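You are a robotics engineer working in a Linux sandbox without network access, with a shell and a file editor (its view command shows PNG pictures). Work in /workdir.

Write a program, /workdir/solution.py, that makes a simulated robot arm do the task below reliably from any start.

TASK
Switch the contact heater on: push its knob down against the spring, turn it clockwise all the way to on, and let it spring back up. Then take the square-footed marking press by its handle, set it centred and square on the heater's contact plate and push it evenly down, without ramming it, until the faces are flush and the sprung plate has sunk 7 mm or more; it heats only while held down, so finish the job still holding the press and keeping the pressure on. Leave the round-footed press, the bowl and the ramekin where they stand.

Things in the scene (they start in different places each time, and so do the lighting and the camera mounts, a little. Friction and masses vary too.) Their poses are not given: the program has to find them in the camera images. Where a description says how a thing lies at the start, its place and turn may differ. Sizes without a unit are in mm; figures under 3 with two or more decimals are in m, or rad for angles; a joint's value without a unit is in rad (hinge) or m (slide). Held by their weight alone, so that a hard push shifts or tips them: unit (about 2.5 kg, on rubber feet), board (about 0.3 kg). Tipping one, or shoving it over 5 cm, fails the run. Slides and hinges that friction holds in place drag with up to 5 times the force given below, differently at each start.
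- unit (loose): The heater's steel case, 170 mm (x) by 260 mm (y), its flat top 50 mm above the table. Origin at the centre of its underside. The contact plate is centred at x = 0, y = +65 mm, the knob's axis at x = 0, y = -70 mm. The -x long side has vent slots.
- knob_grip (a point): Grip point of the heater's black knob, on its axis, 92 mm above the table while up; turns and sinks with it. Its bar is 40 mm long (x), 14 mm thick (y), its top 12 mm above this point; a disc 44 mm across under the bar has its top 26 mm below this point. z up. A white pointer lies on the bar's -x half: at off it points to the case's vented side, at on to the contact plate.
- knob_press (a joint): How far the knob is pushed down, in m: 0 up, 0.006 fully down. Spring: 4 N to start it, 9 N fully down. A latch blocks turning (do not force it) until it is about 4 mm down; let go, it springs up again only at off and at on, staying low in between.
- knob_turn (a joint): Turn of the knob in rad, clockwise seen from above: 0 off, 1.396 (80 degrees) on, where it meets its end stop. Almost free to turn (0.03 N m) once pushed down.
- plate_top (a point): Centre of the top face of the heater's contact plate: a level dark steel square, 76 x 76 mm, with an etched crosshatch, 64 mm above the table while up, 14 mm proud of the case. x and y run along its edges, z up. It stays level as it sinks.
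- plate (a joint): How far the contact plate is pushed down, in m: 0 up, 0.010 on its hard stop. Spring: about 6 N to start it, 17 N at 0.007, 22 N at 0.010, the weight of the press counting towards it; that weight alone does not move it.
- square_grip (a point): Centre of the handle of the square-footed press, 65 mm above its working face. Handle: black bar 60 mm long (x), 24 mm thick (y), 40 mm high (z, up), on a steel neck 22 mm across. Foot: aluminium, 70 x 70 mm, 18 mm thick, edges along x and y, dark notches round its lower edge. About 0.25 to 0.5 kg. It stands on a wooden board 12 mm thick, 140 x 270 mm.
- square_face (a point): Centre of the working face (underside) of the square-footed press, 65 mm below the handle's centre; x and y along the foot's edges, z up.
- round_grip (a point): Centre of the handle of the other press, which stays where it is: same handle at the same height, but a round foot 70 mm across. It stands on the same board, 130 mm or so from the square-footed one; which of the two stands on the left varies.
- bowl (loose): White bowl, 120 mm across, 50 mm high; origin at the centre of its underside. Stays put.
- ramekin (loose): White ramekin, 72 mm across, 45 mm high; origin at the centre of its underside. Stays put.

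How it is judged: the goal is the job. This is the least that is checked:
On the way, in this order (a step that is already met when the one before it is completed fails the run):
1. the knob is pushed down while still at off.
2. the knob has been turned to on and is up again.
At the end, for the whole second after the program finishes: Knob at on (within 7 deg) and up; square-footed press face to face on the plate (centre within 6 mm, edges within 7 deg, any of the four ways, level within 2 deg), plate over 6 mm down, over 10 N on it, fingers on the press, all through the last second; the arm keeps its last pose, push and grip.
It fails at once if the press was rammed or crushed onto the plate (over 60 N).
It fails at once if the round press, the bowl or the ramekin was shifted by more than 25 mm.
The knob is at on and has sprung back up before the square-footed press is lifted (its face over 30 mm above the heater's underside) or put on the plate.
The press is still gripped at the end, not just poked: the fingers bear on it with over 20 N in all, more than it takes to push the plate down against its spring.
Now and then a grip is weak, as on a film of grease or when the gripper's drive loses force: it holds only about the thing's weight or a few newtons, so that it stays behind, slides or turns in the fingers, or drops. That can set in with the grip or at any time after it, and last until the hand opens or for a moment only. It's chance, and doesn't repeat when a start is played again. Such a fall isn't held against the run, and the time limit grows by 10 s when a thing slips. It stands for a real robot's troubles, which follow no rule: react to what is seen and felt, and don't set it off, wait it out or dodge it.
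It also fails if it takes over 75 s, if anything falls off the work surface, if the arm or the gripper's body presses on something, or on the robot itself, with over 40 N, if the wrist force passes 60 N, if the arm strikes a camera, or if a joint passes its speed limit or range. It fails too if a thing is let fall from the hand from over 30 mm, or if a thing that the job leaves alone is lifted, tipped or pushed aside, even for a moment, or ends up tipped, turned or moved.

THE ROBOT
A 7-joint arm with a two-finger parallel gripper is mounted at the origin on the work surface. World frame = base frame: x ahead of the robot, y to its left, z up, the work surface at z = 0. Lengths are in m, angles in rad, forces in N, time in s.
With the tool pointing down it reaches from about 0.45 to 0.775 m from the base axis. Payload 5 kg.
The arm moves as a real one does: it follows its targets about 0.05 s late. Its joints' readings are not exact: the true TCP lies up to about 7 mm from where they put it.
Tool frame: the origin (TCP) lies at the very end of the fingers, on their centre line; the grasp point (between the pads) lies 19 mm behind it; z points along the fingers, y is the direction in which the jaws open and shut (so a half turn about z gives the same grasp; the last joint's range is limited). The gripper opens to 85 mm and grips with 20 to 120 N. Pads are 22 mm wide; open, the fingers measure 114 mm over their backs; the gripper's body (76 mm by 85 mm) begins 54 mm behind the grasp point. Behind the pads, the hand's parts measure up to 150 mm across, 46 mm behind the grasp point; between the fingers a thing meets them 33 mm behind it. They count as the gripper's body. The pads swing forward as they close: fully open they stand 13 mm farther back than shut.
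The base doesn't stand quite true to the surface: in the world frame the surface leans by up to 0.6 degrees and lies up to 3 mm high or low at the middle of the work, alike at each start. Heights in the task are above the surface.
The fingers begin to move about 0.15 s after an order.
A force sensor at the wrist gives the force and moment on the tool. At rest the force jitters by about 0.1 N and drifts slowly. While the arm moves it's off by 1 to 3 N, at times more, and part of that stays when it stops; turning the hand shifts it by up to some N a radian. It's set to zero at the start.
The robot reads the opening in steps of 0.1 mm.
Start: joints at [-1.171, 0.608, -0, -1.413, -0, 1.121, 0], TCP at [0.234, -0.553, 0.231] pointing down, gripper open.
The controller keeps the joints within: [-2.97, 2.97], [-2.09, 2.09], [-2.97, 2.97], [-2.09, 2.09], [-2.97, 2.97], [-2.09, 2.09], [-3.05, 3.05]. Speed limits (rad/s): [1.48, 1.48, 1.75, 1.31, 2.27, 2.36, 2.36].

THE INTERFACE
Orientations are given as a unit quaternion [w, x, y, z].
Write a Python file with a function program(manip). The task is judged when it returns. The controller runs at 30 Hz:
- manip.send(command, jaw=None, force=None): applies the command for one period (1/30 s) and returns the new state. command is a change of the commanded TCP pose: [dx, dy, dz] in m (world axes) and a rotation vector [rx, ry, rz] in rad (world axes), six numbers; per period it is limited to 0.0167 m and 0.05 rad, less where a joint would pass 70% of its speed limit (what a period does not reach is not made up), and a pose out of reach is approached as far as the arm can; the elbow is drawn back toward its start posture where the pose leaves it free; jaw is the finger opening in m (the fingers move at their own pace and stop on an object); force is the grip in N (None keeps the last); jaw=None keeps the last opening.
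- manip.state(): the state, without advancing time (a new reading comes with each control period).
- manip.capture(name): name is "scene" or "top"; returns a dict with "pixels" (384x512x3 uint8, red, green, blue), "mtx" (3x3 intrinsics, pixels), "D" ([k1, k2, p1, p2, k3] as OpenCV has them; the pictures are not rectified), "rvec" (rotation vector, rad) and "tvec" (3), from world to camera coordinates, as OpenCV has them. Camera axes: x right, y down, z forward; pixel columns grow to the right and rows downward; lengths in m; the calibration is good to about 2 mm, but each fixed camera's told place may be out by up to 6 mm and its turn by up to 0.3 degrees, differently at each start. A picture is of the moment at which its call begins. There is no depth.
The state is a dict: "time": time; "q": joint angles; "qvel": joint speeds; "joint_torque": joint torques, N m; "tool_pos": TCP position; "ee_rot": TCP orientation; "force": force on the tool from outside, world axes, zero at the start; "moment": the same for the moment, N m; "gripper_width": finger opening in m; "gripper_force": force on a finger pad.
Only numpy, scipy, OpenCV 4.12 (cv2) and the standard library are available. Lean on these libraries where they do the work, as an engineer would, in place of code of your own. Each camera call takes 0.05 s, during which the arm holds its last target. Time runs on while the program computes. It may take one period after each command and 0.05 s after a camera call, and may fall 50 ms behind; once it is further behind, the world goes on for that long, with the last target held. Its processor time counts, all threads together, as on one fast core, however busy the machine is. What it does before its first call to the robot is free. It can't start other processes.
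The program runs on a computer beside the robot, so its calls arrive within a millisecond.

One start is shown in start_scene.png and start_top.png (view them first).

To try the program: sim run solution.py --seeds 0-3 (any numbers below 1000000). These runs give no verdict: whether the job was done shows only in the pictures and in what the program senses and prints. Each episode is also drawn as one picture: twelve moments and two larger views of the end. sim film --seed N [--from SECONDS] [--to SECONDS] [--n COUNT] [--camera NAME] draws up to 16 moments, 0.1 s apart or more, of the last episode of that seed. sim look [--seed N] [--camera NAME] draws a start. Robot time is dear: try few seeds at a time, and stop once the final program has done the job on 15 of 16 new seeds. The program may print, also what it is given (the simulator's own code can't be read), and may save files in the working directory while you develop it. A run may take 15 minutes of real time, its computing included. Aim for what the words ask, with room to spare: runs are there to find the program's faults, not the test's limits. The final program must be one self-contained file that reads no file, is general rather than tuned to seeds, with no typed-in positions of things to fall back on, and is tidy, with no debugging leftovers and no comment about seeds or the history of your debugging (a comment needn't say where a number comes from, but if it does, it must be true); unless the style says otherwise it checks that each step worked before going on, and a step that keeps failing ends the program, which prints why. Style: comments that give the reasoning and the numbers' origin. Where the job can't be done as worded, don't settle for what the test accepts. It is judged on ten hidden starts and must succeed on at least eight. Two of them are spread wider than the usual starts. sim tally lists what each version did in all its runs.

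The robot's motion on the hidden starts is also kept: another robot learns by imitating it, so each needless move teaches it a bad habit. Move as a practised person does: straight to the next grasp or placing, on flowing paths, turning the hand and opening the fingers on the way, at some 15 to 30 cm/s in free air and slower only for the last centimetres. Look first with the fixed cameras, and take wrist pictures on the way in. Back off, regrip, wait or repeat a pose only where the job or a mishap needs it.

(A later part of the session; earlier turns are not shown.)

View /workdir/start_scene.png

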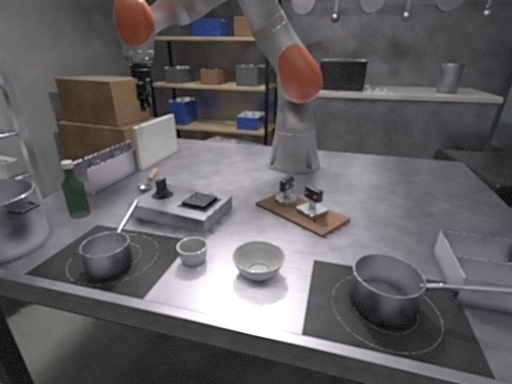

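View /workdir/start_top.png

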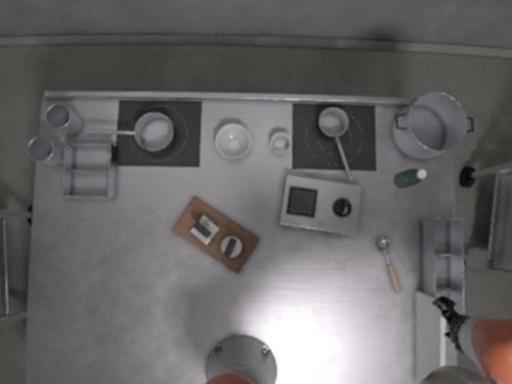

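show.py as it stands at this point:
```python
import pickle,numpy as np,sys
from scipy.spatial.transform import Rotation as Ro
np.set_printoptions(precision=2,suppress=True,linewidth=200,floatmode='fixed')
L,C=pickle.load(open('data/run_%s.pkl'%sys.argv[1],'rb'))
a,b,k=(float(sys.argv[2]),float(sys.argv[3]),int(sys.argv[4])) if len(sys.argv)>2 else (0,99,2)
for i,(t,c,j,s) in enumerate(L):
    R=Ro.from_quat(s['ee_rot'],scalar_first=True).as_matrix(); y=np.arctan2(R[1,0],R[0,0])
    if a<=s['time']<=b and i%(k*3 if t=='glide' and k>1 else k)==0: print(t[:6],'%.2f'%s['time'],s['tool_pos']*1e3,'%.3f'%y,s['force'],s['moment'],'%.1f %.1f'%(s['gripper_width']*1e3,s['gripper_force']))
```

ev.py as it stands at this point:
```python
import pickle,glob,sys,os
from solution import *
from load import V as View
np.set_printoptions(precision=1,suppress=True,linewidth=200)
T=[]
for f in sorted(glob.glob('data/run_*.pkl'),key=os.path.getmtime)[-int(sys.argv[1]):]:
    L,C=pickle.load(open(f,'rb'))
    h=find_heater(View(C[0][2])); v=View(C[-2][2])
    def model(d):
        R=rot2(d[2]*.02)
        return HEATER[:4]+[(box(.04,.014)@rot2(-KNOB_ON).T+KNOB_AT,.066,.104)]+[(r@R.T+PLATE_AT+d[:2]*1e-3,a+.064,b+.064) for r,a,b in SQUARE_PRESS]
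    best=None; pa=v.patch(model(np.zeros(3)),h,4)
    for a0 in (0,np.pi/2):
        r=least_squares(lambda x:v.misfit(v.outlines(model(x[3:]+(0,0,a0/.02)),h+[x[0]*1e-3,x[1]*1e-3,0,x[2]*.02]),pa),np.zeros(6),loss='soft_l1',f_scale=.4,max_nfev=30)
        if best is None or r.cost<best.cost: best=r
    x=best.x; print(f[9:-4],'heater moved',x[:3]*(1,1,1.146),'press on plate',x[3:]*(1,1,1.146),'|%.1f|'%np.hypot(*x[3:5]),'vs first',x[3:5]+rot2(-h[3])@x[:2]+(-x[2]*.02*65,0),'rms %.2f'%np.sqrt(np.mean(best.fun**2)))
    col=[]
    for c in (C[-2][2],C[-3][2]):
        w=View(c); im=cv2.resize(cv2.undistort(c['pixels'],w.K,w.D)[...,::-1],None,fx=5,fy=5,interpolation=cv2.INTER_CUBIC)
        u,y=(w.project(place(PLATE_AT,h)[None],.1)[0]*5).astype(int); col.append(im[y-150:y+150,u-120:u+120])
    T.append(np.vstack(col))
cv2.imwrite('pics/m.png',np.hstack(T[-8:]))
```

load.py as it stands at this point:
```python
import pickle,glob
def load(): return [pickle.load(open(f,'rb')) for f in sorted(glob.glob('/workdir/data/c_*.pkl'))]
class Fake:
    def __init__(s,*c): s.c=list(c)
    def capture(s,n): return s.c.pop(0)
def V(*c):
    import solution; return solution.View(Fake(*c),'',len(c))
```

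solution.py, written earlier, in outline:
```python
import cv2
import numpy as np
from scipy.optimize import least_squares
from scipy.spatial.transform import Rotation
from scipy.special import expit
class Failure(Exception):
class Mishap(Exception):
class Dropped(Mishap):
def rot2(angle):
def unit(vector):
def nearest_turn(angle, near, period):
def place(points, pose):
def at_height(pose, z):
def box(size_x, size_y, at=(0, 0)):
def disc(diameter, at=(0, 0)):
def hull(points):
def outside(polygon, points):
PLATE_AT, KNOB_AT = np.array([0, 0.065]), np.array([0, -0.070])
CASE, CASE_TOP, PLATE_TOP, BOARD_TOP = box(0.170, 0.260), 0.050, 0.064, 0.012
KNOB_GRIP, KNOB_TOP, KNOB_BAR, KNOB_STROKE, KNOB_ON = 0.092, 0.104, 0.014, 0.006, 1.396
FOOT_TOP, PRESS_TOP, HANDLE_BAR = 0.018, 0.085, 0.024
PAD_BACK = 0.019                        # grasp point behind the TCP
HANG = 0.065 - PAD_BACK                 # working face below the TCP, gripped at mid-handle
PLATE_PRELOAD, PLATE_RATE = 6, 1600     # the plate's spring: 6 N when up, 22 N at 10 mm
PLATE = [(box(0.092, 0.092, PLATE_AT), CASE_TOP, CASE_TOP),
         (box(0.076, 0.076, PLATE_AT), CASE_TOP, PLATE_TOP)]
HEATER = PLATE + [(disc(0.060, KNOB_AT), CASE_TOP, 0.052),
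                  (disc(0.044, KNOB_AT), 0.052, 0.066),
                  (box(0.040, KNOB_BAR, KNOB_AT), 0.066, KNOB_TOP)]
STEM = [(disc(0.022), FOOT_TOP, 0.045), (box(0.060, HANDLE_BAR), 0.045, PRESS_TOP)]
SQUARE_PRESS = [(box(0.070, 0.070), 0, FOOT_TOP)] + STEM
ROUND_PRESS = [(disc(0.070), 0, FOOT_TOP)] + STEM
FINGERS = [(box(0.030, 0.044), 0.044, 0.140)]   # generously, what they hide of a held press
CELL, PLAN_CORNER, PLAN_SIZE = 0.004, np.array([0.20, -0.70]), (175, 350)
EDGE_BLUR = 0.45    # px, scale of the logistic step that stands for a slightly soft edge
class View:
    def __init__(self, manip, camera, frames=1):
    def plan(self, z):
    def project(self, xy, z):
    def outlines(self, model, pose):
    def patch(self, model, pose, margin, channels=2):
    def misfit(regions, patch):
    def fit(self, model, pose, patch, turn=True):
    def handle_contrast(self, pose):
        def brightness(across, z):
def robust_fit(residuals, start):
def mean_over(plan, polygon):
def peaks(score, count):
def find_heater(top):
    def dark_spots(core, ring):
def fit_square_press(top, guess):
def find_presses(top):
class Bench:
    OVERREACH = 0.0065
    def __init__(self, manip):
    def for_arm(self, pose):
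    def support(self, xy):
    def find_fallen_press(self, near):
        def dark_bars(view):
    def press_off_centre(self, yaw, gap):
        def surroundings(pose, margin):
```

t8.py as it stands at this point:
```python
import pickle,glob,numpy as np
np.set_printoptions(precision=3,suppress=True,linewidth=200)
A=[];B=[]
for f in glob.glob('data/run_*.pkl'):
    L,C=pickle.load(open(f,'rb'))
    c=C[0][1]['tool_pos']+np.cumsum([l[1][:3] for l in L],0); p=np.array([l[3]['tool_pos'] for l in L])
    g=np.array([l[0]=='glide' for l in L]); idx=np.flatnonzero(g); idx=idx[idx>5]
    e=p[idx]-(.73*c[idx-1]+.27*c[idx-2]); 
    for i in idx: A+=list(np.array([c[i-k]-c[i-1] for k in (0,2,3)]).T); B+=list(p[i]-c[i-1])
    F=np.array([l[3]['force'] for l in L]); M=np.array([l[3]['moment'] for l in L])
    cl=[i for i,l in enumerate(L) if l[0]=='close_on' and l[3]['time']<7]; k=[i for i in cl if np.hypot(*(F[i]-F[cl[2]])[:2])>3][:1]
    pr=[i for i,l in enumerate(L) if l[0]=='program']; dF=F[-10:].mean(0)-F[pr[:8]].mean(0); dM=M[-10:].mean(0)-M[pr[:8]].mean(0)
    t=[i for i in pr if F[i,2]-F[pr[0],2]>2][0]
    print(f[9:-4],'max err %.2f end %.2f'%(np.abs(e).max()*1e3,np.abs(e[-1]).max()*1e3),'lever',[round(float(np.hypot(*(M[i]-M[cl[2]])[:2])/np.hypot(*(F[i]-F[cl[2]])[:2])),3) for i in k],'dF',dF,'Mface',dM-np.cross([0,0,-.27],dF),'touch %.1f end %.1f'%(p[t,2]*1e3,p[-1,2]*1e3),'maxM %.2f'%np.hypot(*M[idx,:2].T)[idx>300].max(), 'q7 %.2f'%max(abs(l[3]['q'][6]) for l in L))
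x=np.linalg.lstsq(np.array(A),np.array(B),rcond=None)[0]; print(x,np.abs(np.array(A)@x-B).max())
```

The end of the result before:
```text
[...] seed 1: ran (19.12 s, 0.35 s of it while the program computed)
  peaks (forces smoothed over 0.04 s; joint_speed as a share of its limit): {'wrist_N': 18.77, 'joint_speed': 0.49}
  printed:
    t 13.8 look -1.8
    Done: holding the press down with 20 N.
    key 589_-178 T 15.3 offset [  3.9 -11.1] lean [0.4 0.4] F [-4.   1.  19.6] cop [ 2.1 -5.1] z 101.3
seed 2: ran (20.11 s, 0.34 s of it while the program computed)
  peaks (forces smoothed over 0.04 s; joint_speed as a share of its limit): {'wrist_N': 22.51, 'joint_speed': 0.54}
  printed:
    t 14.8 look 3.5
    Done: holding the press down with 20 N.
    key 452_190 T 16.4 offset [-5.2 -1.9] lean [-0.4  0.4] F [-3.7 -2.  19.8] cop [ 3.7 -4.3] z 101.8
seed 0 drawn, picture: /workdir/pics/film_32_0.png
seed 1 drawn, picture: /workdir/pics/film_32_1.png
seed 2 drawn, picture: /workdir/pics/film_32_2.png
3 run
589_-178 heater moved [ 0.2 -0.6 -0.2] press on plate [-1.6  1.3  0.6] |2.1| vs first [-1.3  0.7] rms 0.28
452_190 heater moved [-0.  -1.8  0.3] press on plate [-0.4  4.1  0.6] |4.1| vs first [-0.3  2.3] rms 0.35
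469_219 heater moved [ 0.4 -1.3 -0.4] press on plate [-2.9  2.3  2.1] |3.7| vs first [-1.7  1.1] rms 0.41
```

```bash
cd /workdir; python3 show.py 469_219 15.5 17.6 2; sim run dev.py --seeds 9-19 | grep -v -e drawn -e printed;  OMP_NUM_THREADS=1 python3 ev.py 11
```

```text
glide 15.59 [476.88 276.41 132.09] 1.281 [-1.81 -3.99 -3.86] [-0.15  0.09  0.04] 23.2 58.9
glide 15.79 [476.83 276.38 122.47] 1.281 [-1.82 -3.14 -4.19] [-0.15  0.10  0.04] 23.2 58.9
push_d 15.97 [476.90 276.43 121.87] 1.281 [-2.41 -3.07 -3.34] [-0.16  0.11  0.04] 23.2 58.9
push_d 16.04 [476.94 276.36 121.36] 1.281 [-1.84 -3.15 -2.59] [-0.10  0.09  0.05] 23.2 58.9
push_d 16.11 [476.70 275.66 119.88] 1.281 [-2.18 -3.01 -3.11] [-0.12  0.11  0.03] 23.2 58.9
push_d 16.18 [476.34 274.50 118.34] 1.281 [-2.31 -3.49 -3.27] [-0.16  0.10  0.04] 23.2 58.9
push_d 16.24 [476.07 273.57 116.83] 1.281 [-2.12 -4.04 -3.18] [-0.19  0.11  0.04] 23.2 58.9
push_d 16.31 [476.01 273.32 115.30] 1.281 [-2.35 -3.91 -3.03] [-0.17  0.11  0.04] 23.2 58.9
push_d 16.38 [476.01 273.35 113.71] 1.281 [-2.69 -3.81 -3.28] [-0.16  0.12  0.04] 23.2 58.9
push_d 16.44 [476.00 273.36 112.10] 1.281 [-3.19 -5.23  1.57] [-0.20  0.23  0.04] 23.4 59.6
push_d 16.51 [476.08 273.40 110.80] 1.281 [-2.44 -3.93  4.77] [-0.11  0.37  0.08] 23.4 59.9
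push_d 16.57 [476.17 273.21 109.66] 1.281 [-2.86 -4.32  6.27] [-0.13  0.47  0.07] 23.4 60.1
push_d 16.64 [476.27 273.10 108.53] 1.281 [-2.92 -3.13  8.09] [-0.04  0.59  0.07] 23.4 60.3
push_d 16.71 [476.39 273.04 107.39] 1.281 [-3.13 -2.40  9.74] [0.00 0.70 0.04] 23.4 60.5
push_d 16.77 [476.48 273.06 106.25] 1.281 [-4.25 -2.43 11.44] [-0.02  0.84  0.04] 23.4 60.9
push_d 16.84 [476.58 273.06 105.18] 1.281 [-4.11 -3.26 12.84] [-0.22  0.76  0.05] 23.4 61.2
push_d 16.91 [476.67 273.07 104.35] 1.281 [-4.35 -3.67 14.15] [-0.25  0.68  0.05] 23.4 61.4
push_d 16.98 [476.70 273.07 103.75] 1.281 [-5.03 -3.93 15.11] [-0.30  0.68  0.06] 23.4 61.5
push_d 17.04 [476.70 273.08 103.30] 1.281 [-5.14 -4.21 16.20] [-0.31  0.71  0.06] 23.4 61.5
push_d 17.11 [476.70 273.07 103.09] 1.281 [-5.02 -3.79 16.34] [-0.30  0.73  0.05] 23.4 61.6
push_d 17.18 [476.70 273.07 103.09] 1.281 [-5.08 -3.84 16.26] [-0.32  0.75  0.04] 23.4 61.6
push_d 17.24 [476.70 273.08 103.10] 1.281 [-5.02 -3.86 16.25] [-0.31  0.76  0.05] 23.4 61.6
push_d 17.31 [476.70 273.08 103.10] 1.281 [-5.20 -3.91 16.17] [-0.32  0.76  0.04] 23.4 61.6
push_d 17.38 [476.70 273.08 103.11] 1.281 [-5.04 -3.95 16.21] [-0.31  0.77  0.05] 23.4 61.6
push_d 17.44 [476.70 273.08 103.10] 1.281 [-5.12 -3.95 16.22] [-0.32  0.75  0.04] 23.4 61.6
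seed 9: ran (20.05 s, 0.35 s of it while the program computed)
  peaks (forces smoothed over 0.04 s; joint_speed as a share of its limit): {'wrist_N': 21.21, 'joint_speed': 0.66}
    t 14.4 look -1.1
    Done: holding the press down with 20 N.
    key 483_-253 T 16.3 offset [-6.5 -3.8] lean [1.4 1. ] F [-2.2  2.2 19.5] cop [-2.2  4.6] z 101.8
seed 10: ran (20.78 s, 0.42 s of it while the program computed)
  peaks (forces smoothed over 0.04 s; joint_speed as a share of its limit): {'wrist_N': 22.73, 'joint_speed': 0.51}
    t 15.4 look -1.4
    Done: holding the press down with 20 N.
    key 534_201 T 16.9 offset [-0.3 -0.8] lean [0.7 0.6] F [-3.4 -0.3 19.8] cop [-2.6 -1.9] z 101.1
seed 11: ran (29.89 s, 0.36 s of it while the program computed)
  peaks (forces smoothed over 0.04 s; joint_speed as a share of its limit): {'wrist_N': 24.43, 'joint_speed': 0.57}
    Press: the press slipped out of the fingers; trying again.
    Press: the press slipped out of the fingers; trying again.
    t 24.4 look -2.3
    Done: holding the press down with 20 N.
    key 483_301 T 26.0 offset [7.6 0. ] lean [0.7 0.5] F [-1.8 -1.  19.8] cop [-6.9  3.2] z 100.5
seed 12: ran (19.09 s, 0.39 s of it while the program computed)
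  peaks (forces smoothed over 0.04 s; joint_speed as a share of its limit): {'wrist_N': 21.62, 'joint_speed': 0.48}
    t 13.8 look 5.4
    Done: holding the press down with 20 N.
    key 468_-297 T 15.3 offset [ 1.4 -7.7] lean [0.7 0.8] F [-3.5  1.5 19.6] cop [ 4.5 -4.8] z 103.5
seed 13: ran (18.17 s, 0.28 s of it while the program computed)
  peaks (forces smoothed over 0.04 s; joint_speed as a share of its limit): {'wrist_N': 22.5, 'joint_speed': 0.47}
    t 12.8 look 1.1
    Done: holding the press down with 20 N.
    key 537_-182 T 14.4 offset [-3.9 -3.6] lean [-0.6  0.6] F [-4.2 -0.  19.7] cop [ 1.  -4.6] z 101.3
seed 14: ran (17.9 s, 0.43 s of it while the program computed)
  peaks (forces smoothed over 0.04 s; joint_speed as a share of its limit): {'wrist_N': 22.14, 'joint_speed': 0.48}
    t 12.7 look -0.5
    Done: holding the press down with 20 N.
    key 568_-128 T 14.2 offset [ 3.9 -6.5] lean [0.  0.3] F [-4.7  0.6 20. ] cop [-4.3 -0.2] z 102.4
seed 15: ran (21.85 s, 0.45 s of it while the program computed)
  peaks (forces smoothed over 0.04 s; joint_speed as a share of its limit): {'wrist_N': 25.03, 'joint_speed': 0.53}
    t 16.1 look -0.5
    Done: holding the press down with 20 N.
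    key 523_210 T 18.1 offset [ 2.6 -5. ] lean [-1.2  1.1] F [-2.2 -2.2 19.7] cop [-1.2  4.6] z 101.3
seed 16: ran (23.58 s, 0.28 s of it while the program computed)
  peaks (forces smoothed over 0.04 s; joint_speed as a share of its limit): {'wrist_N': 17.85, 'joint_speed': 0.71}
    Press: the press slipped out of the fingers; trying again.
    t 17.9 look -2.0
    Done: holding the press down with 20 N.
    key 631_-269 T 19.7 offset [3.1 2.3] lean [1.3 0.7] F [-3.5  1.7 19.6] cop [-0.7  1.3] z 100.3
seed 17: ran (20.98 s, 0.38 s of it while the program computed)
  peaks (forces smoothed over 0.04 s; joint_speed as a share of its limit): {'wrist_N': 19.91, 'joint_speed': 0.61}
    t 15.5 look 2.0
    Done: holding the press down with 20 N.
    key 572_196 T 17.1 offset [ 6.7 -6.3] lean [0.1 0.5] F [-3.4 -1.  19.6] cop [ 3.3 -3.6] z 100.7
seed 18: ran (20.49 s, 0.46 s of it while the program computed)
  peaks (forces smoothed over 0.04 s; joint_speed as a share of its limit): {'wrist_N': 21.5, 'joint_speed': 0.57}
    t 15.0 look -1.8
    Done: holding the press down with 20 N.
    key 588_-196 T 16.6 offset [-0.2 -5. ] lean [1.1 0.6] F [-2.2  2.4 19.8] cop [-0.8  2.6] z 100.5
seed 19: ran (20.15 s, 0.32 s of it while the program computed)
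  peaks (forces smoothed over 0.04 s; joint_speed as a share of its limit): {'wrist_N': 21.88, 'joint_speed': 0.51}
    t 14.8 look -1.8
    Done: holding the press down with 20 N.
    key 527_-180 T 16.4 offset [-4.7 -8.5] lean [1.2 1. ] F [-2.1  2.6 20. ] cop [-4.7 -2.3] z 101.0
11 run
534_201 heater moved [ 0.5 -0.3 -0.3] press on plate [-2.3 -0.1  0.8] |2.3| vs first [-1.5 -0.3] rms 0.42
468_-297 heater moved [0.7 1.1 0.5] press on plate [2.6 3.9 0.9] |4.7| vs first [2.5 5.1] rms 0.37
483_-253 heater moved [0. 0. 0.] press on plate [0.7 0.5 0.9] |0.9| vs first [0.7 0.6] rms 0.31
568_-128 heater moved [-0.1  0.9  0.6] press on plate [ 1.7 -1.5  0.6] |2.3| vs first [ 1.2 -0.6] rms 0.37
537_-182 heater moved [-0.2 -0.1  0.1] press on plate [-0.   2.3  1. ] |2.3| vs first [-0.3  2.1] rms 0.30
523_210 heater moved [-0.   0.4  0.3] press on plate [ 1.9  0.2 -1.3] |1.9| vs first [1.5 0.6] rms 0.35
572_196 heater moved [ 0.1 -1.5 -0.3] press on plate [-2.4 -0.2  2.3] |2.4| vs first [-1.9 -1.6] rms 0.44
483_301 heater moved [-0.2 -0.2 -0.4] press on plate [-1.3  1.7  0.3] |2.1| vs first [-1.   1.4] rms 0.32
588_-196 heater moved [1.3 0.3 0.2] press on plate [-0.9  1.6 -0.2] |1.8| vs first [0.1 2.2] rms 0.36
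631_-269 heater moved [-0.1  1.7 -0. ] press on plate [-0.3 -2.2  0.6] |2.3| vs first [-0.6 -0.6] rms 0.30
527_-180 heater moved [0.8 0.9 0. ] press on plate [-0.8  1.2  1.5] |1.5| vs first [-0.3  2.3] rms 0.30
```

```bash
cd /workdir; python3 show.py 483_301 10.5 21 2 | awk '$1!="close_" || NR%4==0'; python3 show.py 468_-297 13.6 14.6 3
cat > t9.py <<'E'
import pickle,sys,glob,os
from solution import *; import solution; from load import *
T=[]
for key in sys.argv[1:]:
    L,C=pickle.load(open('data/run_%s.pkl'%key,'rb')); b=Bench(Fake(*[c[2] for c in C[:4]]))
    hov=C[-4]; ax=Rotation.from_quat(hov[1]['ee_rot'],scalar_first=True).apply([1,0,0]); yaw=np.arctan2(ax[1],ax[0])
    b.manip=Fake(hov[2],C[-3][2],C[-1][2]); off=b.press_off_centre(yaw,HOVER); o2=b.press_off_centre(yaw,-.0087); o3=b.press_off_centre(yaw,0)
    sg=np.sign(rot2(yaw)[:,0]@rot2(b.heater[3])[:,1])
    print(key,'hover %.1f pressed %.1f released %.1f'%(off*1e3*sg,o2*1e3*sg,o3*1e3*sg),'cos %.2f'%(rot2(yaw)[:,0]@b.sideways))
    pp=np.r_[place(PLATE_AT,b.heater_in_scene)+b.sideways*off*(rot2(yaw)[:,0]@b.sideways),.076,yaw]; col=[]
    for c,ms in ((C[2][2],[(HEATER,b.heater_in_scene)]),(hov[2],[(PLATE,b.heater_in_scene),(SQUARE_PRESS[::2],pp)]),(C[-2][2],[])):
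        w=V(c); im=cv2.resize(cv2.undistort(c['pixels'],w.K,w.D)[...,::-1],None,fx=7,fy=7,interpolation=cv2.INTER_CUBIC)
        for m,p in ms:
          for o in w.outlines(m,p):
            for q in o: cv2.circle(im,tuple(np.round(q*7+3).astype(int)),2,(0,255,0),-1)
        a,y=(w.project(pp[None,:2],.09)[0]*7).astype(int); col.append(im[y-180:y+180,a-300:a+180])
    T.append(np.hstack(col))
cv2.imwrite('pics/m.png',np.vstack(T[:3]))
E
OMP_NUM_THREADS=1 python3 t9.py 468_-297 452_190 537_-182 534_201 483_-253 568_-128 523_210 572_196 483_301 588_-196 631_-269 527_-180 469_219 589_-178
```

View /workdir/pics/m.png

```text
glide 10.59 [450.70  59.29 129.00] -0.509 [ 0.83 -0.33  0.25] [-0.02  0.02  0.01] 46.0 0.0
glide 10.79 [447.92  29.19 129.00] -0.309 [-0.37  0.27 -0.28] [-0.01  0.02  0.00] 46.0 0.0
glide 10.99 [445.16  -0.91 129.02] -0.109 [ 1.19  1.05 -0.16] [-0.02  0.02  0.00] 46.0 0.0
glide 11.19 [442.65 -28.35 127.20] 0.072 [ 0.35 -0.61  0.91] [-0.07  0.01  0.00] 46.0 0.0
glide 11.39 [441.67 -39.12 114.37] 0.144 [ 0.03 -0.42  0.83] [-0.04  0.01  0.00] 46.0 0.0
glide 11.59 [441.58 -39.42  94.59] 0.147 [ 0.23  0.30 -0.41] [-0.01  0.01  0.00] 46.0 0.0
glide 11.79 [441.56 -39.40  74.72] 0.147 [ 1.63 -0.22  0.37] [-0.01  0.00  0.01] 46.0 0.0
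glide 11.99 [441.48 -39.39  60.51] 0.147 [ 0.71  1.01 -0.29] [-0.01  0.01 -0.00] 46.0 0.0
close_ 12.39 [441.57 -39.40  58.00] 0.147 [0.80 0.22 0.20] [-0.00  0.01  0.00] 42.8 0.0
close_ 12.66 [441.56 -39.40  58.00] 0.147 [0.66 0.48 0.26] [-0.01  0.00  0.00] 33.1 0.0
close_ 12.93 [441.58 -39.41  58.02] 0.147 [-0.98  0.47 13.77] [ 0.37  0.56 -0.02] 23.8 19.7
glide 13.19 [441.61 -39.41  58.23] 0.147 [ 0.98  0.56 -1.95] [ 0.12  0.01 -0.00] 23.4 58.6
glide 13.39 [441.30 -39.37  68.52] 0.147 [ 0.54  0.38 -3.91] [-0.01  0.04  0.00] 23.5 30.7
glide 13.59 [441.49 -39.38 102.83] 0.147 [0.13 0.07 0.56] [-0.01  0.02 -0.01] 14.9 0.0
let_go 13.66 [442.06 -39.42 111.40] 0.147 [ 1.29 -0.27  4.20] [-0.02 -0.02 -0.01] 4.1 0.0
let_go 13.72 [441.86 -39.42 111.74] 0.147 [ 0.68  0.20 -0.01] [-0.01  0.01 -0.00] 0.0 0.0
let_go 13.79 [441.64 -39.40 111.46] 0.147 [ 0.50  0.43 -0.09] [-0.02  0.01 -0.01] 6.0 0.0
let_go 13.86 [441.58 -39.40 111.37] 0.147 [ 0.68  0.31 -0.16] [-0.03  0.02 -0.00] 15.8 0.0
glide 13.99 [441.54 -39.42 111.56] 0.147 [ 0.84  0.18 -0.49] [-0.02  0.02 -0.00] 35.8 0.0
glide 14.19 [441.54 -39.40 118.42] 0.147 [ 0.69 -0.08  0.31] [-0.01  0.01 -0.00] 60.0 0.0
glide 14.39 [441.70 -39.42 120.57] 0.147 [0.48 0.23 1.02] [-0.02  0.00  0.01] 60.0 0.0
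glide 14.59 [441.58 -39.41 110.94] 0.147 [0.95 0.38 0.57] [-0.02  0.01  0.01] 60.0 0.0
glide 14.79 [441.57 -39.40 100.93] 0.147 [0.74 0.46 0.61] [-0.02  0.01  0.00] 60.0 0.0
glide 14.99 [441.57 -39.41  90.93] 0.147 [0.65 0.15 0.26] [-0.01  0.00  0.00] 60.0 0.0
glide 15.19 [441.57 -39.42  80.92] 0.147 [0.03 0.66 0.21] [-0.02  0.00 -0.00] 60.0 0.0
glide 15.39 [441.57 -39.40  70.93] 0.147 [ 0.20  0.77 -0.04] [-0.01  0.00  0.01] 60.0 0.0
glide 15.59 [441.54 -39.40  61.79] 0.147 [ 0.86  0.31 -0.08] [-0.01  0.02  0.00] 60.0 0.0
glide 15.79 [441.52 -39.40  58.11] 0.147 [ 0.89 -0.11  0.46] [-0.01  0.02 -0.00] 60.0 0.0
close_ 15.93 [441.56 -39.38  57.99] 0.147 [ 0.94 -0.10  0.57] [-0.02  0.01 -0.00] 60.0 0.0
close_ 16.19 [441.57 -39.40  58.00] 0.147 [0.81 0.05 0.34] [-0.01  0.02 -0.01] 53.3 0.0
close_ 16.46 [441.57 -39.41  58.00] 0.147 [0.80 0.01 0.35] [-0.02  0.01 -0.01] 43.7 0.0
close_ 16.73 [441.57 -39.41  58.00] 0.147 [0.79 0.08 0.31] [-0.01  0.01 -0.00] 34.0 0.0
close_ 16.99 [441.57 -39.41  58.00] 0.147 [0.93 0.09 0.45] [-0.01  0.02 -0.00] 24.4 0.0
glide 17.39 [441.44 -39.38  60.47] 0.147 [ 0.49 -0.20 -2.40] [0.03 0.03 0.00] 23.8 13.5
glide 17.59 [441.40 -39.42  83.61] 0.147 [ 1.05  0.75 -1.13] [0.07 0.03 0.00] 23.8 8.2
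let_go 17.73 [441.67 -39.42 108.80] 0.147 [ 1.35 -0.78  9.36] [-0.03 -0.04 -0.00] 10.8 0.0
let_go 17.79 [442.04 -39.47 111.86] 0.147 [0.97 0.38 1.21] [-0.02  0.01 -0.01] 0.9 0.0
let_go 17.86 [441.72 -39.44 111.57] 0.147 [0.46 0.16 0.15] [-0.02  0.02 -0.00] 1.5 0.0
let_go 17.93 [441.61 -39.40 111.40] 0.147 [0.46 0.46 0.35] [-0.01  0.01  0.00] 10.8 0.0
let_go 17.99 [441.58 -39.39 111.35] 0.147 [0.60 0.16 0.20] [-0.01  0.02  0.00] 20.9 0.0
glide 18.19 [441.50 -39.41 112.73] 0.147 [ 0.51  0.04 -0.84] [-0.02  0.02  0.00] 50.7 0.0
glide 18.39 [441.61 -39.41 121.05] 0.147 [0.83 0.17 0.94] [-0.01  0.01  0.00] 60.0 0.0
glide 18.59 [441.66 -39.42 117.67] 0.147 [0.40 0.45 0.40] [-0.01  0.01 -0.01] 60.0 0.0
glide 18.79 [441.57 -39.41 107.59] 0.147 [0.57 0.53 0.34] [-0.01  0.01  0.00] 60.0 0.0
glide 18.99 [441.57 -39.42  97.59] 0.147 [ 0.61 -0.07  0.44] [-0.01  0.01  0.00] 60.0 0.0
glide 19.19 [441.57 -39.40  87.59] 0.147 [0.75 0.74 0.82] [-0.02  0.01  0.00] 60.0 0.0
glide 19.39 [441.57 -39.40  77.59] 0.147 [0.31 0.40 0.17] [-0.01  0.01  0.00] 60.0 0.0
glide 19.59 [441.57 -39.42  67.62] 0.147 [ 0.67 -0.05  0.23] [-0.01  0.01  0.00] 60.0 0.0
glide 19.79 [441.52 -39.40  59.80] 0.147 [ 0.79  0.06 -0.14] [-0.01  0.02  0.01] 60.0 0.0
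glide 19.99 [441.54 -39.40  57.99] 0.147 [ 0.86 -0.01  0.21] [-0.02  0.01 -0.00] 60.0 0.0
close_ 20.26 [441.57 -39.40  58.00] 0.147 [ 0.94 -0.02  0.30] [-0.02  0.02 -0.00] 55.6 0.0
close_ 20.52 [441.57 -39.41  58.00] 0.147 [ 0.83 -0.16  0.16] [-0.02  0.02 -0.01] 46.0 0.0
close_ 20.79 [441.56 -39.41  58.00] 0.147 [0.75 0.02 0.25] [-0.01  0.01  0.00] 36.4 0.0
push_d 13.88 [ 476.97 -238.16  121.78] -1.777 [-0.33  0.15 -2.19] [-0.06 -0.00  0.01] 23.2 65.0
push_d 13.97 [ 477.21 -237.11  119.87] -1.777 [-0.07 -0.05 -3.91] [-0.07  0.02  0.00] 23.2 65.0
push_d 14.07 [ 477.68 -234.76  117.57] -1.777 [ 0.42  0.56 -3.47] [-0.00  0.00  0.00] 23.2 65.0
push_d 14.18 [ 477.87 -233.87  115.28] -1.777 [-0.73  0.19 -3.59] [-0.02 -0.02  0.01] 23.2 65.0
push_d 14.28 [ 477.86 -233.93  112.89] -1.777 [-0.30 -0.61  3.26] [-0.01  0.16  0.03] 23.2 66.0
push_d 14.38 [ 477.95 -234.07  111.01] -1.777 [-1.49 -0.05  5.55] [0.11 0.47 0.04] 23.2 66.2
push_d 14.47 [ 478.02 -234.28  109.29] -1.777 [-1.83  0.61  8.09] [0.29 0.63 0.02] 23.2 66.5
push_d 14.57 [ 478.16 -234.44  107.54] -1.777 [-1.74  2.26 10.12] [0.51 0.75 0.00] 23.2 66.9
The scene camera cannot make out the press; going by touch alone.
468_-297 hover -5.4 pressed -0.0 released 1.1 cos 0.76
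452_190 hover -3.5 pressed -0.5 released -0.6 cos 0.98
537_-182 hover -1.1 pressed -0.9 released 0.2 cos 0.86
534_201 hover 1.4 pressed -0.3 released -0.5 cos 0.99
483_-253 hover -1.1 pressed -1.9 released -1.9 cos -0.96
568_-128 hover 0.5 pressed -0.2 released -0.3 cos 0.99
523_210 hover 0.5 pressed 1.3 released 1.3 cos 0.99
572_196 hover -2.0 pressed -0.1 released -0.7 cos 1.00
483_301 hover -2.3 pressed -1.4 released -1.3 cos -1.00
588_-196 hover -1.8 pressed -3.4 released -1.9 cos -0.76
631_-269 hover -2.0 pressed -6.1 released -2.0 cos -0.81
527_-180 hover -1.8 pressed -20.3 released -0.6 cos -0.80
469_219 hover 4.0 pressed 1.4 released 0.6 cos -0.98
589_-178 hover 1.8 pressed 0.7 released 1.0 cos 0.99
```

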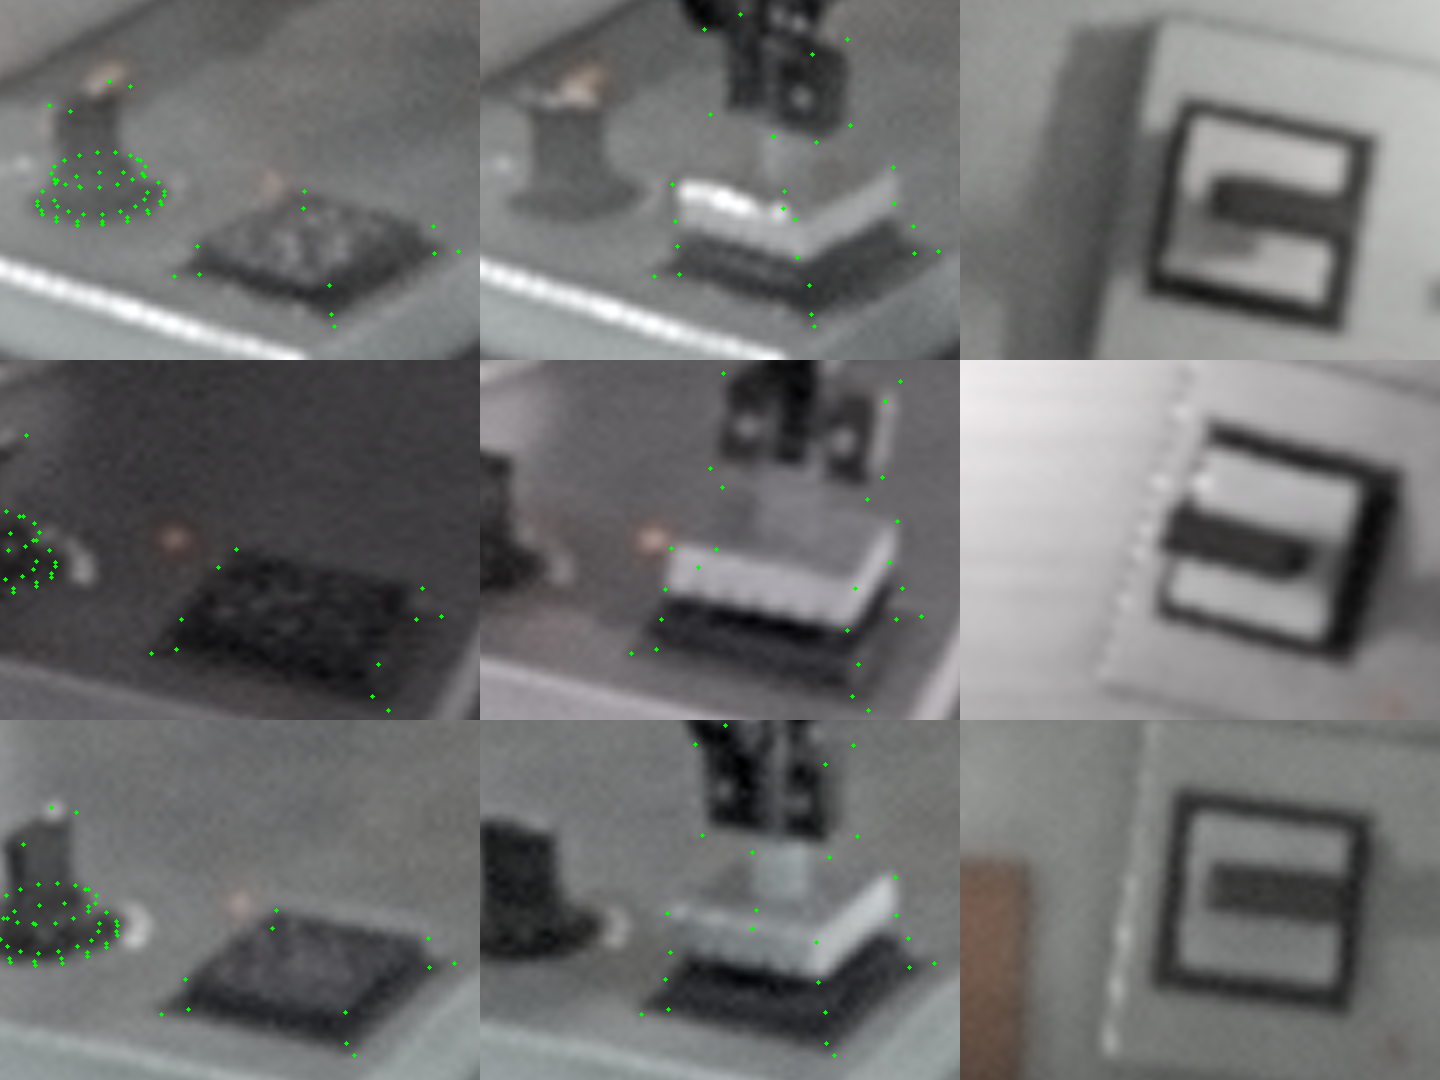

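```bash
cd /workdir; python3 show.py 483_301 13.1 13.65 1;python3 show.py 483_301 17.05 17.7 1; python3 show.py 631_-269 9.5 12 1 | awk '$NF>0'
cat > truth.py <<'E'
import pickle,glob,sys,os
from solution import *; import solution
from load import *
np.set_printoptions(precision=1,suppress=True,linewidth=200)
D=load(); out={}
def lin(v): v.image=np.exp(v.image[...,:1]); return v
for f in sorted(glob.glob('data/run_*.pkl'),key=os.path.getmtime):
    L,C=pickle.load(open(f,'rb'))
    d=[d for d in D if np.allclose(d['top'][0]['tvec'],C[0][2]['tvec'])]
    d=d[0] if d else {'top':[c[2] for c in C[:2]],'scene':[c[2] for c in C[2:4]]}
    v0=V(*d['top'][:2]); h=find_heater(v0); v0=lin(v0); v=lin(V(C[-2][2]))
    h2,_=v0.fit(HEATER,h,v0.patch(HEATER,h,3))
    KON=HEATER[:4]+[(box(.04,.014)@rot2(-KNOB_ON).T+KNOB_AT,.066,.104)]
    def model(d): return KON+[(r@rot2(np.pi/2+d[2]*.02).T+PLATE_AT+d[:2]*1e-3,a+.064,b+.064) for r,a,b in SQUARE_PRESS]
    pa=v.patch(model(np.zeros(3)),h2,4)
    x,e=robust_fit(lambda x:v.misfit(v.outlines(model(x[3:]),h2+[x[0]*1e-3,x[1]*1e-3,0,x[2]*.02]),pa),np.zeros(6))
    y,e=robust_fit(lambda x:v.misfit(v.outlines(model(x),h2),pa),np.zeros(3))
    ax=Rotation.from_quat(C[-4][1]['ee_rot'],scalar_first=True).apply([1,0,0]); yaw=np.arctan2(ax[1],ax[0])
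    face=lambda s:(s['tool_pos']+Rotation.from_quat(s['ee_rot'],scalar_first=True).apply([0,0,HANG]))[:2]
    mv=rot2(-h[3])@(face(C[-3][1])-face(C[-4][1]))*1e3; t=(x[3:5]+y[:2])/2
    print('%9s'%f[9:-4],'log->lin',(h2-h)[[0,1,3]]*(1e3,1e3,57.3),'moved',x[:3],'joint',x[3:5],'fixed',y[:2],'before look',t-mv)
    out[f[9:-4]]=(h,yaw,t-mv,d['scene'][:2],C[-4][2])
pickle.dump(out,open('data/truth.pkl','wb'))
E
OMP_NUM_THREADS=1 python3 truth.py
```

```text
glide 13.12 [441.68 -39.39  58.13] 0.147 [0.16 0.05 5.27] [0.15 0.11 0.02] 23.4 59.5
glide 13.16 [441.65 -39.46  58.14] 0.147 [0.74 0.42 2.83] [0.22 0.02 0.00] 23.4 59.4
glide 13.19 [441.61 -39.41  58.23] 0.147 [ 0.98  0.56 -1.95] [ 0.12  0.01 -0.00] 23.4 58.6
glide 13.22 [441.52 -39.35  58.52] 0.147 [ 0.29  0.42 -3.75] [-0.01  0.04 -0.01] 23.4 58.4
glide 13.26 [441.43 -39.39  59.21] 0.147 [ 0.19 -0.06 -3.87] [-0.05  0.03 -0.00] 23.5 47.3
glide 13.29 [441.38 -39.38  60.43] 0.147 [ 0.09  0.10 -4.11] [-0.01  0.04 -0.00] 23.5 40.7
glide 13.32 [441.34 -39.38  62.33] 0.147 [ 0.84  0.45 -4.66] [-0.01  0.04 -0.00] 23.5 38.8
glide 13.36 [441.31 -39.38  65.01] 0.147 [ 0.82  0.73 -4.58] [-0.00  0.04 -0.00] 23.5 36.1
glide 13.39 [441.30 -39.37  68.52] 0.147 [ 0.54  0.38 -3.91] [-0.01  0.04  0.00] 23.5 30.7
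glide 13.43 [441.31 -39.38  72.84] 0.147 [ 2.00  0.09 -3.84] [ 0.31  0.04 -0.01] 23.5 24.1
glide 13.46 [441.33 -39.37  77.90] 0.147 [ 0.36  0.31 -2.99] [-0.02  0.03 -0.01] 23.5 20.4
glide 13.49 [441.36 -39.37  83.59] 0.147 [ 0.34 -1.05 -1.70] [-0.07  0.01 -0.00] 23.5 17.1
glide 13.53 [441.40 -39.37  89.74] 0.147 [-0.01 -0.48 -1.67] [0.04 0.03 0.01] 22.9 26.0
glide 13.56 [441.42 -39.37  96.19] 0.147 [-0.12 -0.64  0.32] [-0.00  0.03  0.00] 20.1 0.0
glide 13.59 [441.49 -39.38 102.83] 0.147 [0.13 0.07 0.56] [-0.01  0.02 -0.01] 14.9 0.0
let_go 13.62 [441.66 -39.39 108.79] 0.147 [0.86 0.18 9.22] [-0.02 -0.03  0.00] 9.5 0.0
close_ 17.06 [441.65 -39.42  58.12] 0.147 [ 0.74 -0.29  8.91] [0.29 0.23 0.02] 23.4 58.2
close_ 17.09 [441.66 -39.42  58.13] 0.147 [-0.08 -0.19  8.57] [0.23 0.28 0.02] 23.4 58.3
close_ 17.12 [441.66 -39.42  58.13] 0.147 [-0.28 -0.42  8.45] [0.23 0.28 0.01] 23.4 58.3
close_ 17.16 [441.67 -39.42  58.13] 0.147 [-0.21 -0.43  8.62] [0.24 0.26 0.02] 23.4 58.3
close_ 17.19 [441.67 -39.42  58.13] 0.147 [-0.14 -0.36  8.45] [0.24 0.25 0.03] 23.4 58.3
glide 17.23 [441.66 -39.46  58.12] 0.147 [0.25 0.19 5.66] [0.30 0.12 0.01] 23.4 58.9
glide 17.26 [441.65 -39.44  58.14] 0.147 [0.60 0.08 2.93] [ 0.19  0.05 -0.00] 23.4 58.8
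glide 17.29 [441.59 -39.41  58.23] 0.147 [ 0.75  0.28 -1.74] [ 0.10  0.00 -0.01] 23.7 26.0
glide 17.32 [441.53 -39.40  58.53] 0.147 [ 0.53 -0.37 -1.60] [-0.02 -0.01 -0.00] 23.8 16.2
glide 17.36 [441.49 -39.37  59.23] 0.147 [ 0.66 -0.06 -2.08] [ 0.02  0.02 -0.01] 23.8 14.2
glide 17.39 [441.44 -39.38  60.47] 0.147 [ 0.49 -0.20 -2.40] [0.03 0.03 0.00] 23.8 13.5
glide 17.43 [441.40 -39.42  62.37] 0.147 [ 0.56  0.15 -2.14] [-0.00  0.03 -0.00] 23.8 12.6
glide 17.46 [441.37 -39.41  65.05] 0.147 [ 0.40 -0.24 -2.76] [-0.01  0.02 -0.00] 23.8 11.5
glide 17.49 [441.36 -39.40  68.56] 0.147 [ 0.84 -0.36 -2.23] [-0.02  0.02 -0.00] 23.8 10.2
glide 17.52 [441.36 -39.41  72.87] 0.147 [ 1.72  0.16 -2.50] [-0.04  0.02 -0.01] 23.8 8.8
glide 17.56 [441.37 -39.41  77.93] 0.147 [ 1.28 -0.48 -1.70] [-0.07  0.00 -0.00] 23.8 7.4
glide 17.59 [441.40 -39.42  83.61] 0.147 [ 1.05  0.75 -1.13] [0.07 0.03 0.00] 23.8 8.2
glide 17.62 [441.42 -39.39  89.76] 0.147 [ 1.37  0.55 -1.46] [0.09 0.04 0.00] 23.5 11.4
glide 17.66 [441.45 -39.38  96.21] 0.147 [ 0.33 -0.89 -0.94] [-0.02  0.02 -0.02] 21.5 0.0
glide 17.69 [441.50 -39.40 102.84] 0.147 [ 1.40 -0.65  0.65] [-0.02  0.01  0.00] 16.2 0.0
close_ 11.18 [491.77  21.73  58.00] 0.110 [0.91 1.14 0.26] [ 0.15 -0.00  0.01] 26.0 0.3
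close_ 11.25 [491.78  21.78  58.02] 0.110 [-1.13  0.39 11.01] [0.15 0.45 0.02] 23.8 18.7
close_ 11.28 [491.82  21.77  58.10] 0.110 [0.17 1.08 7.96] [0.22 0.24 0.03] 23.4 58.5
close_ 11.32 [491.84  21.77  58.13] 0.110 [-0.18  1.17  7.13] [0.29 0.23 0.03] 23.4 58.4
close_ 11.35 [491.84  21.77  58.13] 0.110 [-0.22  1.21  6.80] [0.28 0.24 0.03] 23.4 58.4
close_ 11.38 [491.84  21.77  58.13] 0.110 [-0.09  1.37  6.77] [0.28 0.24 0.03] 23.4 58.4
close_ 11.42 [491.84  21.77  58.13] 0.110 [-0.13  1.02  6.89] [0.27 0.24 0.03] 23.4 58.4
glide 11.45 [491.85  21.77  58.12] 0.110 [0.43 1.01 4.24] [0.15 0.10 0.01] 23.4 59.2
glide 11.48 [491.84  21.77  58.14] 0.110 [1.31 1.07 0.95] [ 0.17 -0.07  0.01] 23.4 59.0
glide 11.52 [491.77  21.76  58.21] 0.110 [ 1.31  1.32 -3.99] [ 0.07 -0.03  0.00] 23.5 38.2
glide 11.55 [491.69  21.75  58.50] 0.110 [ 1.43  0.89 -3.25] [ 0.03 -0.07  0.01] 23.7 28.6
glide 11.58 [491.64  21.74  59.19] 0.110 [ 1.27  0.71 -3.69] [ 0.04 -0.04  0.01] 23.7 26.2
glide 11.62 [491.60  21.74  60.42] 0.110 [ 0.75  0.73 -4.30] [ 0.06 -0.04  0.00] 23.7 25.2
glide 11.65 [491.56  21.73  62.32] 0.110 [ 0.51  0.32 -4.68] [ 0.04 -0.02  0.00] 23.7 23.5
glide 11.68 [491.53  21.74  65.00] 0.110 [ 0.73  0.54 -4.42] [ 0.02 -0.01  0.01] 23.7 21.4
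glide 11.72 [491.52  21.72  68.50] 0.110 [ 0.89  0.38 -3.47] [ 0.05 -0.02  0.01] 23.7 18.9
glide 11.75 [491.51  21.72  72.82] 0.110 [ 1.11 -0.08 -2.97] [ 0.01 -0.03  0.01] 23.7 16.3
glide 11.78 [491.53  21.71  77.88] 0.110 [ 1.39  0.24 -3.32] [-0.05 -0.04  0.00] 23.7 13.8
glide 11.82 [491.56  21.72  83.57] 0.110 [ 1.33  0.83 -2.18] [ 0.03 -0.02  0.00] 23.5 15.8
glide 11.85 [491.60  21.73  89.70] 0.110 [ 1.40  1.34 -2.44] [ 0.14 -0.01  0.01] 23.1 21.9
 491_-299 log->lin [ 0. -0. -0.] moved [ 0.1 -0.5  0.1] joint [1.4 3.6] fixed [1.3 3.1] before look [1.  3.4]
 460_-105 log->lin [-0.   0.1  0. ] moved [ 0.1  0.5 -0.1] joint [-0.2  0.4] fixed [0.  0.8] before look [-0.3  0.5]
  453_190 log->lin [0.3 0.4 0. ] moved [-0.1 -1.7  0.2] joint [-0.9  4.7] fixed [-0.9  3.4] before look [-1.   3.8]
  569_249 log->lin [0.  0.1 0. ] moved [-0.1 -0.2 -0.3] joint [-1.4 -0.7] fixed [-1. -1.] before look [-1.4 -1.2]
 462_-285 log->lin [-0.  -0.2  0. ] moved [ 0.  -0.5 -0.5] joint [-1.7 -2.5] fixed [-1.2 -3. ] before look [-1.6 -2.4]
 496_-281 log->lin [ 0.1 -0.1  0. ] moved [-0.  -0.5  0.3] joint [ 1.3 -1.1] fixed [ 1.  -1.5] before look [ 0.9 -1.2]
  419_207 log->lin [-0. -0. -0.] moved [-0.1  0.2 -0.4] joint [-1.7 -0. ] fixed [-1.2  0.2] before look [-1.6 -0.1]
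 589_-178 log->lin [-0. -0.  0.] moved [ 0.2 -0.5 -0.2] joint [-1.5  1.3] fixed [-1.2  0.8] before look [-1.6  2.6]
  452_190 log->lin [0.3 0.4 0. ] moved [-0.1 -1.6  0.2] joint [-0.2  2.8] fixed [-0.2  1.6] before look [-0.3 -0.7]
  469_219 log->lin [-0.2  0.5 -0.1] moved [-0.1 -1.1 -0.1] joint [-1.7  0.9] fixed [-1.5  0.1] before look [-1.8  3.3]
  534_201 log->lin [-0.3  0.1 -0. ] moved [ 0.2 -0.5 -0.1] joint [-1.3 -0.4] fixed [-1.  -0.8] before look [-1.4  0.2]
 468_-297 log->lin [ 0.4 -0.4  0.2] moved [0.5 0.9 0.2] joint [1.8 4.3] fixed [1.8 5.2] before look [1.6 0.5]
 483_-253 log->lin [ 0.  -0.1  0. ] moved [-0.  0.  0.] joint [0.7 0.9] fixed [0.7 1. ] before look [0.4 0.1]
 568_-128 log->lin [ 0.2 -0.   0.1] moved [0.2 0.4 0.3] joint [ 0.7 -0.8] fixed [ 0.6 -0.5] before look [ 0.5 -0.2]
 537_-182 log->lin [-0. -0.  0.] moved [-0.  -0.1  0.1] joint [-0.3  2.1] fixed [-0.4  2. ] before look [-0.6  1.3]
  523_210 log->lin [ 0.1  0.  -0. ] moved [ 0.1 -0.   0.1] joint [1.2 0. ] fixed [1.3 0.1] before look [0.9 0.3]
  572_196 log->lin [-0.3  0.3 -0.1] moved [-0.2 -1.2 -0.2] joint [-1.5  0.6] fixed [-1.4 -0.7] before look [-1.8 -1.9]
  483_301 log->lin [0.  0.3 0. ] moved [-0.4 -0.8 -0.3] joint [-0.7 -0.1] fixed [-0.5 -0.8] before look [-0.9 -2.7]
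 588_-196 log->lin [ 0.1 -0.2  0. ] moved [1.  0.4 0.1] joint [-1.   1.5] fixed [-0.3  2.2] before look [-1.   0.3]
 631_-269 log->lin [ 0.1 -0.2  0. ] moved [-0.   0.9 -0. ] joint [-0.9 -1.3] fixed [-1.  -0.4] before look [-1.3 -2.4]
 527_-180 log->lin [ 0.1 -0.   0. ] moved [0.6 0.6 0.1] joint [-0.6  1.3] fixed [-0.2  2. ] before look [-0.8  0.1]
```

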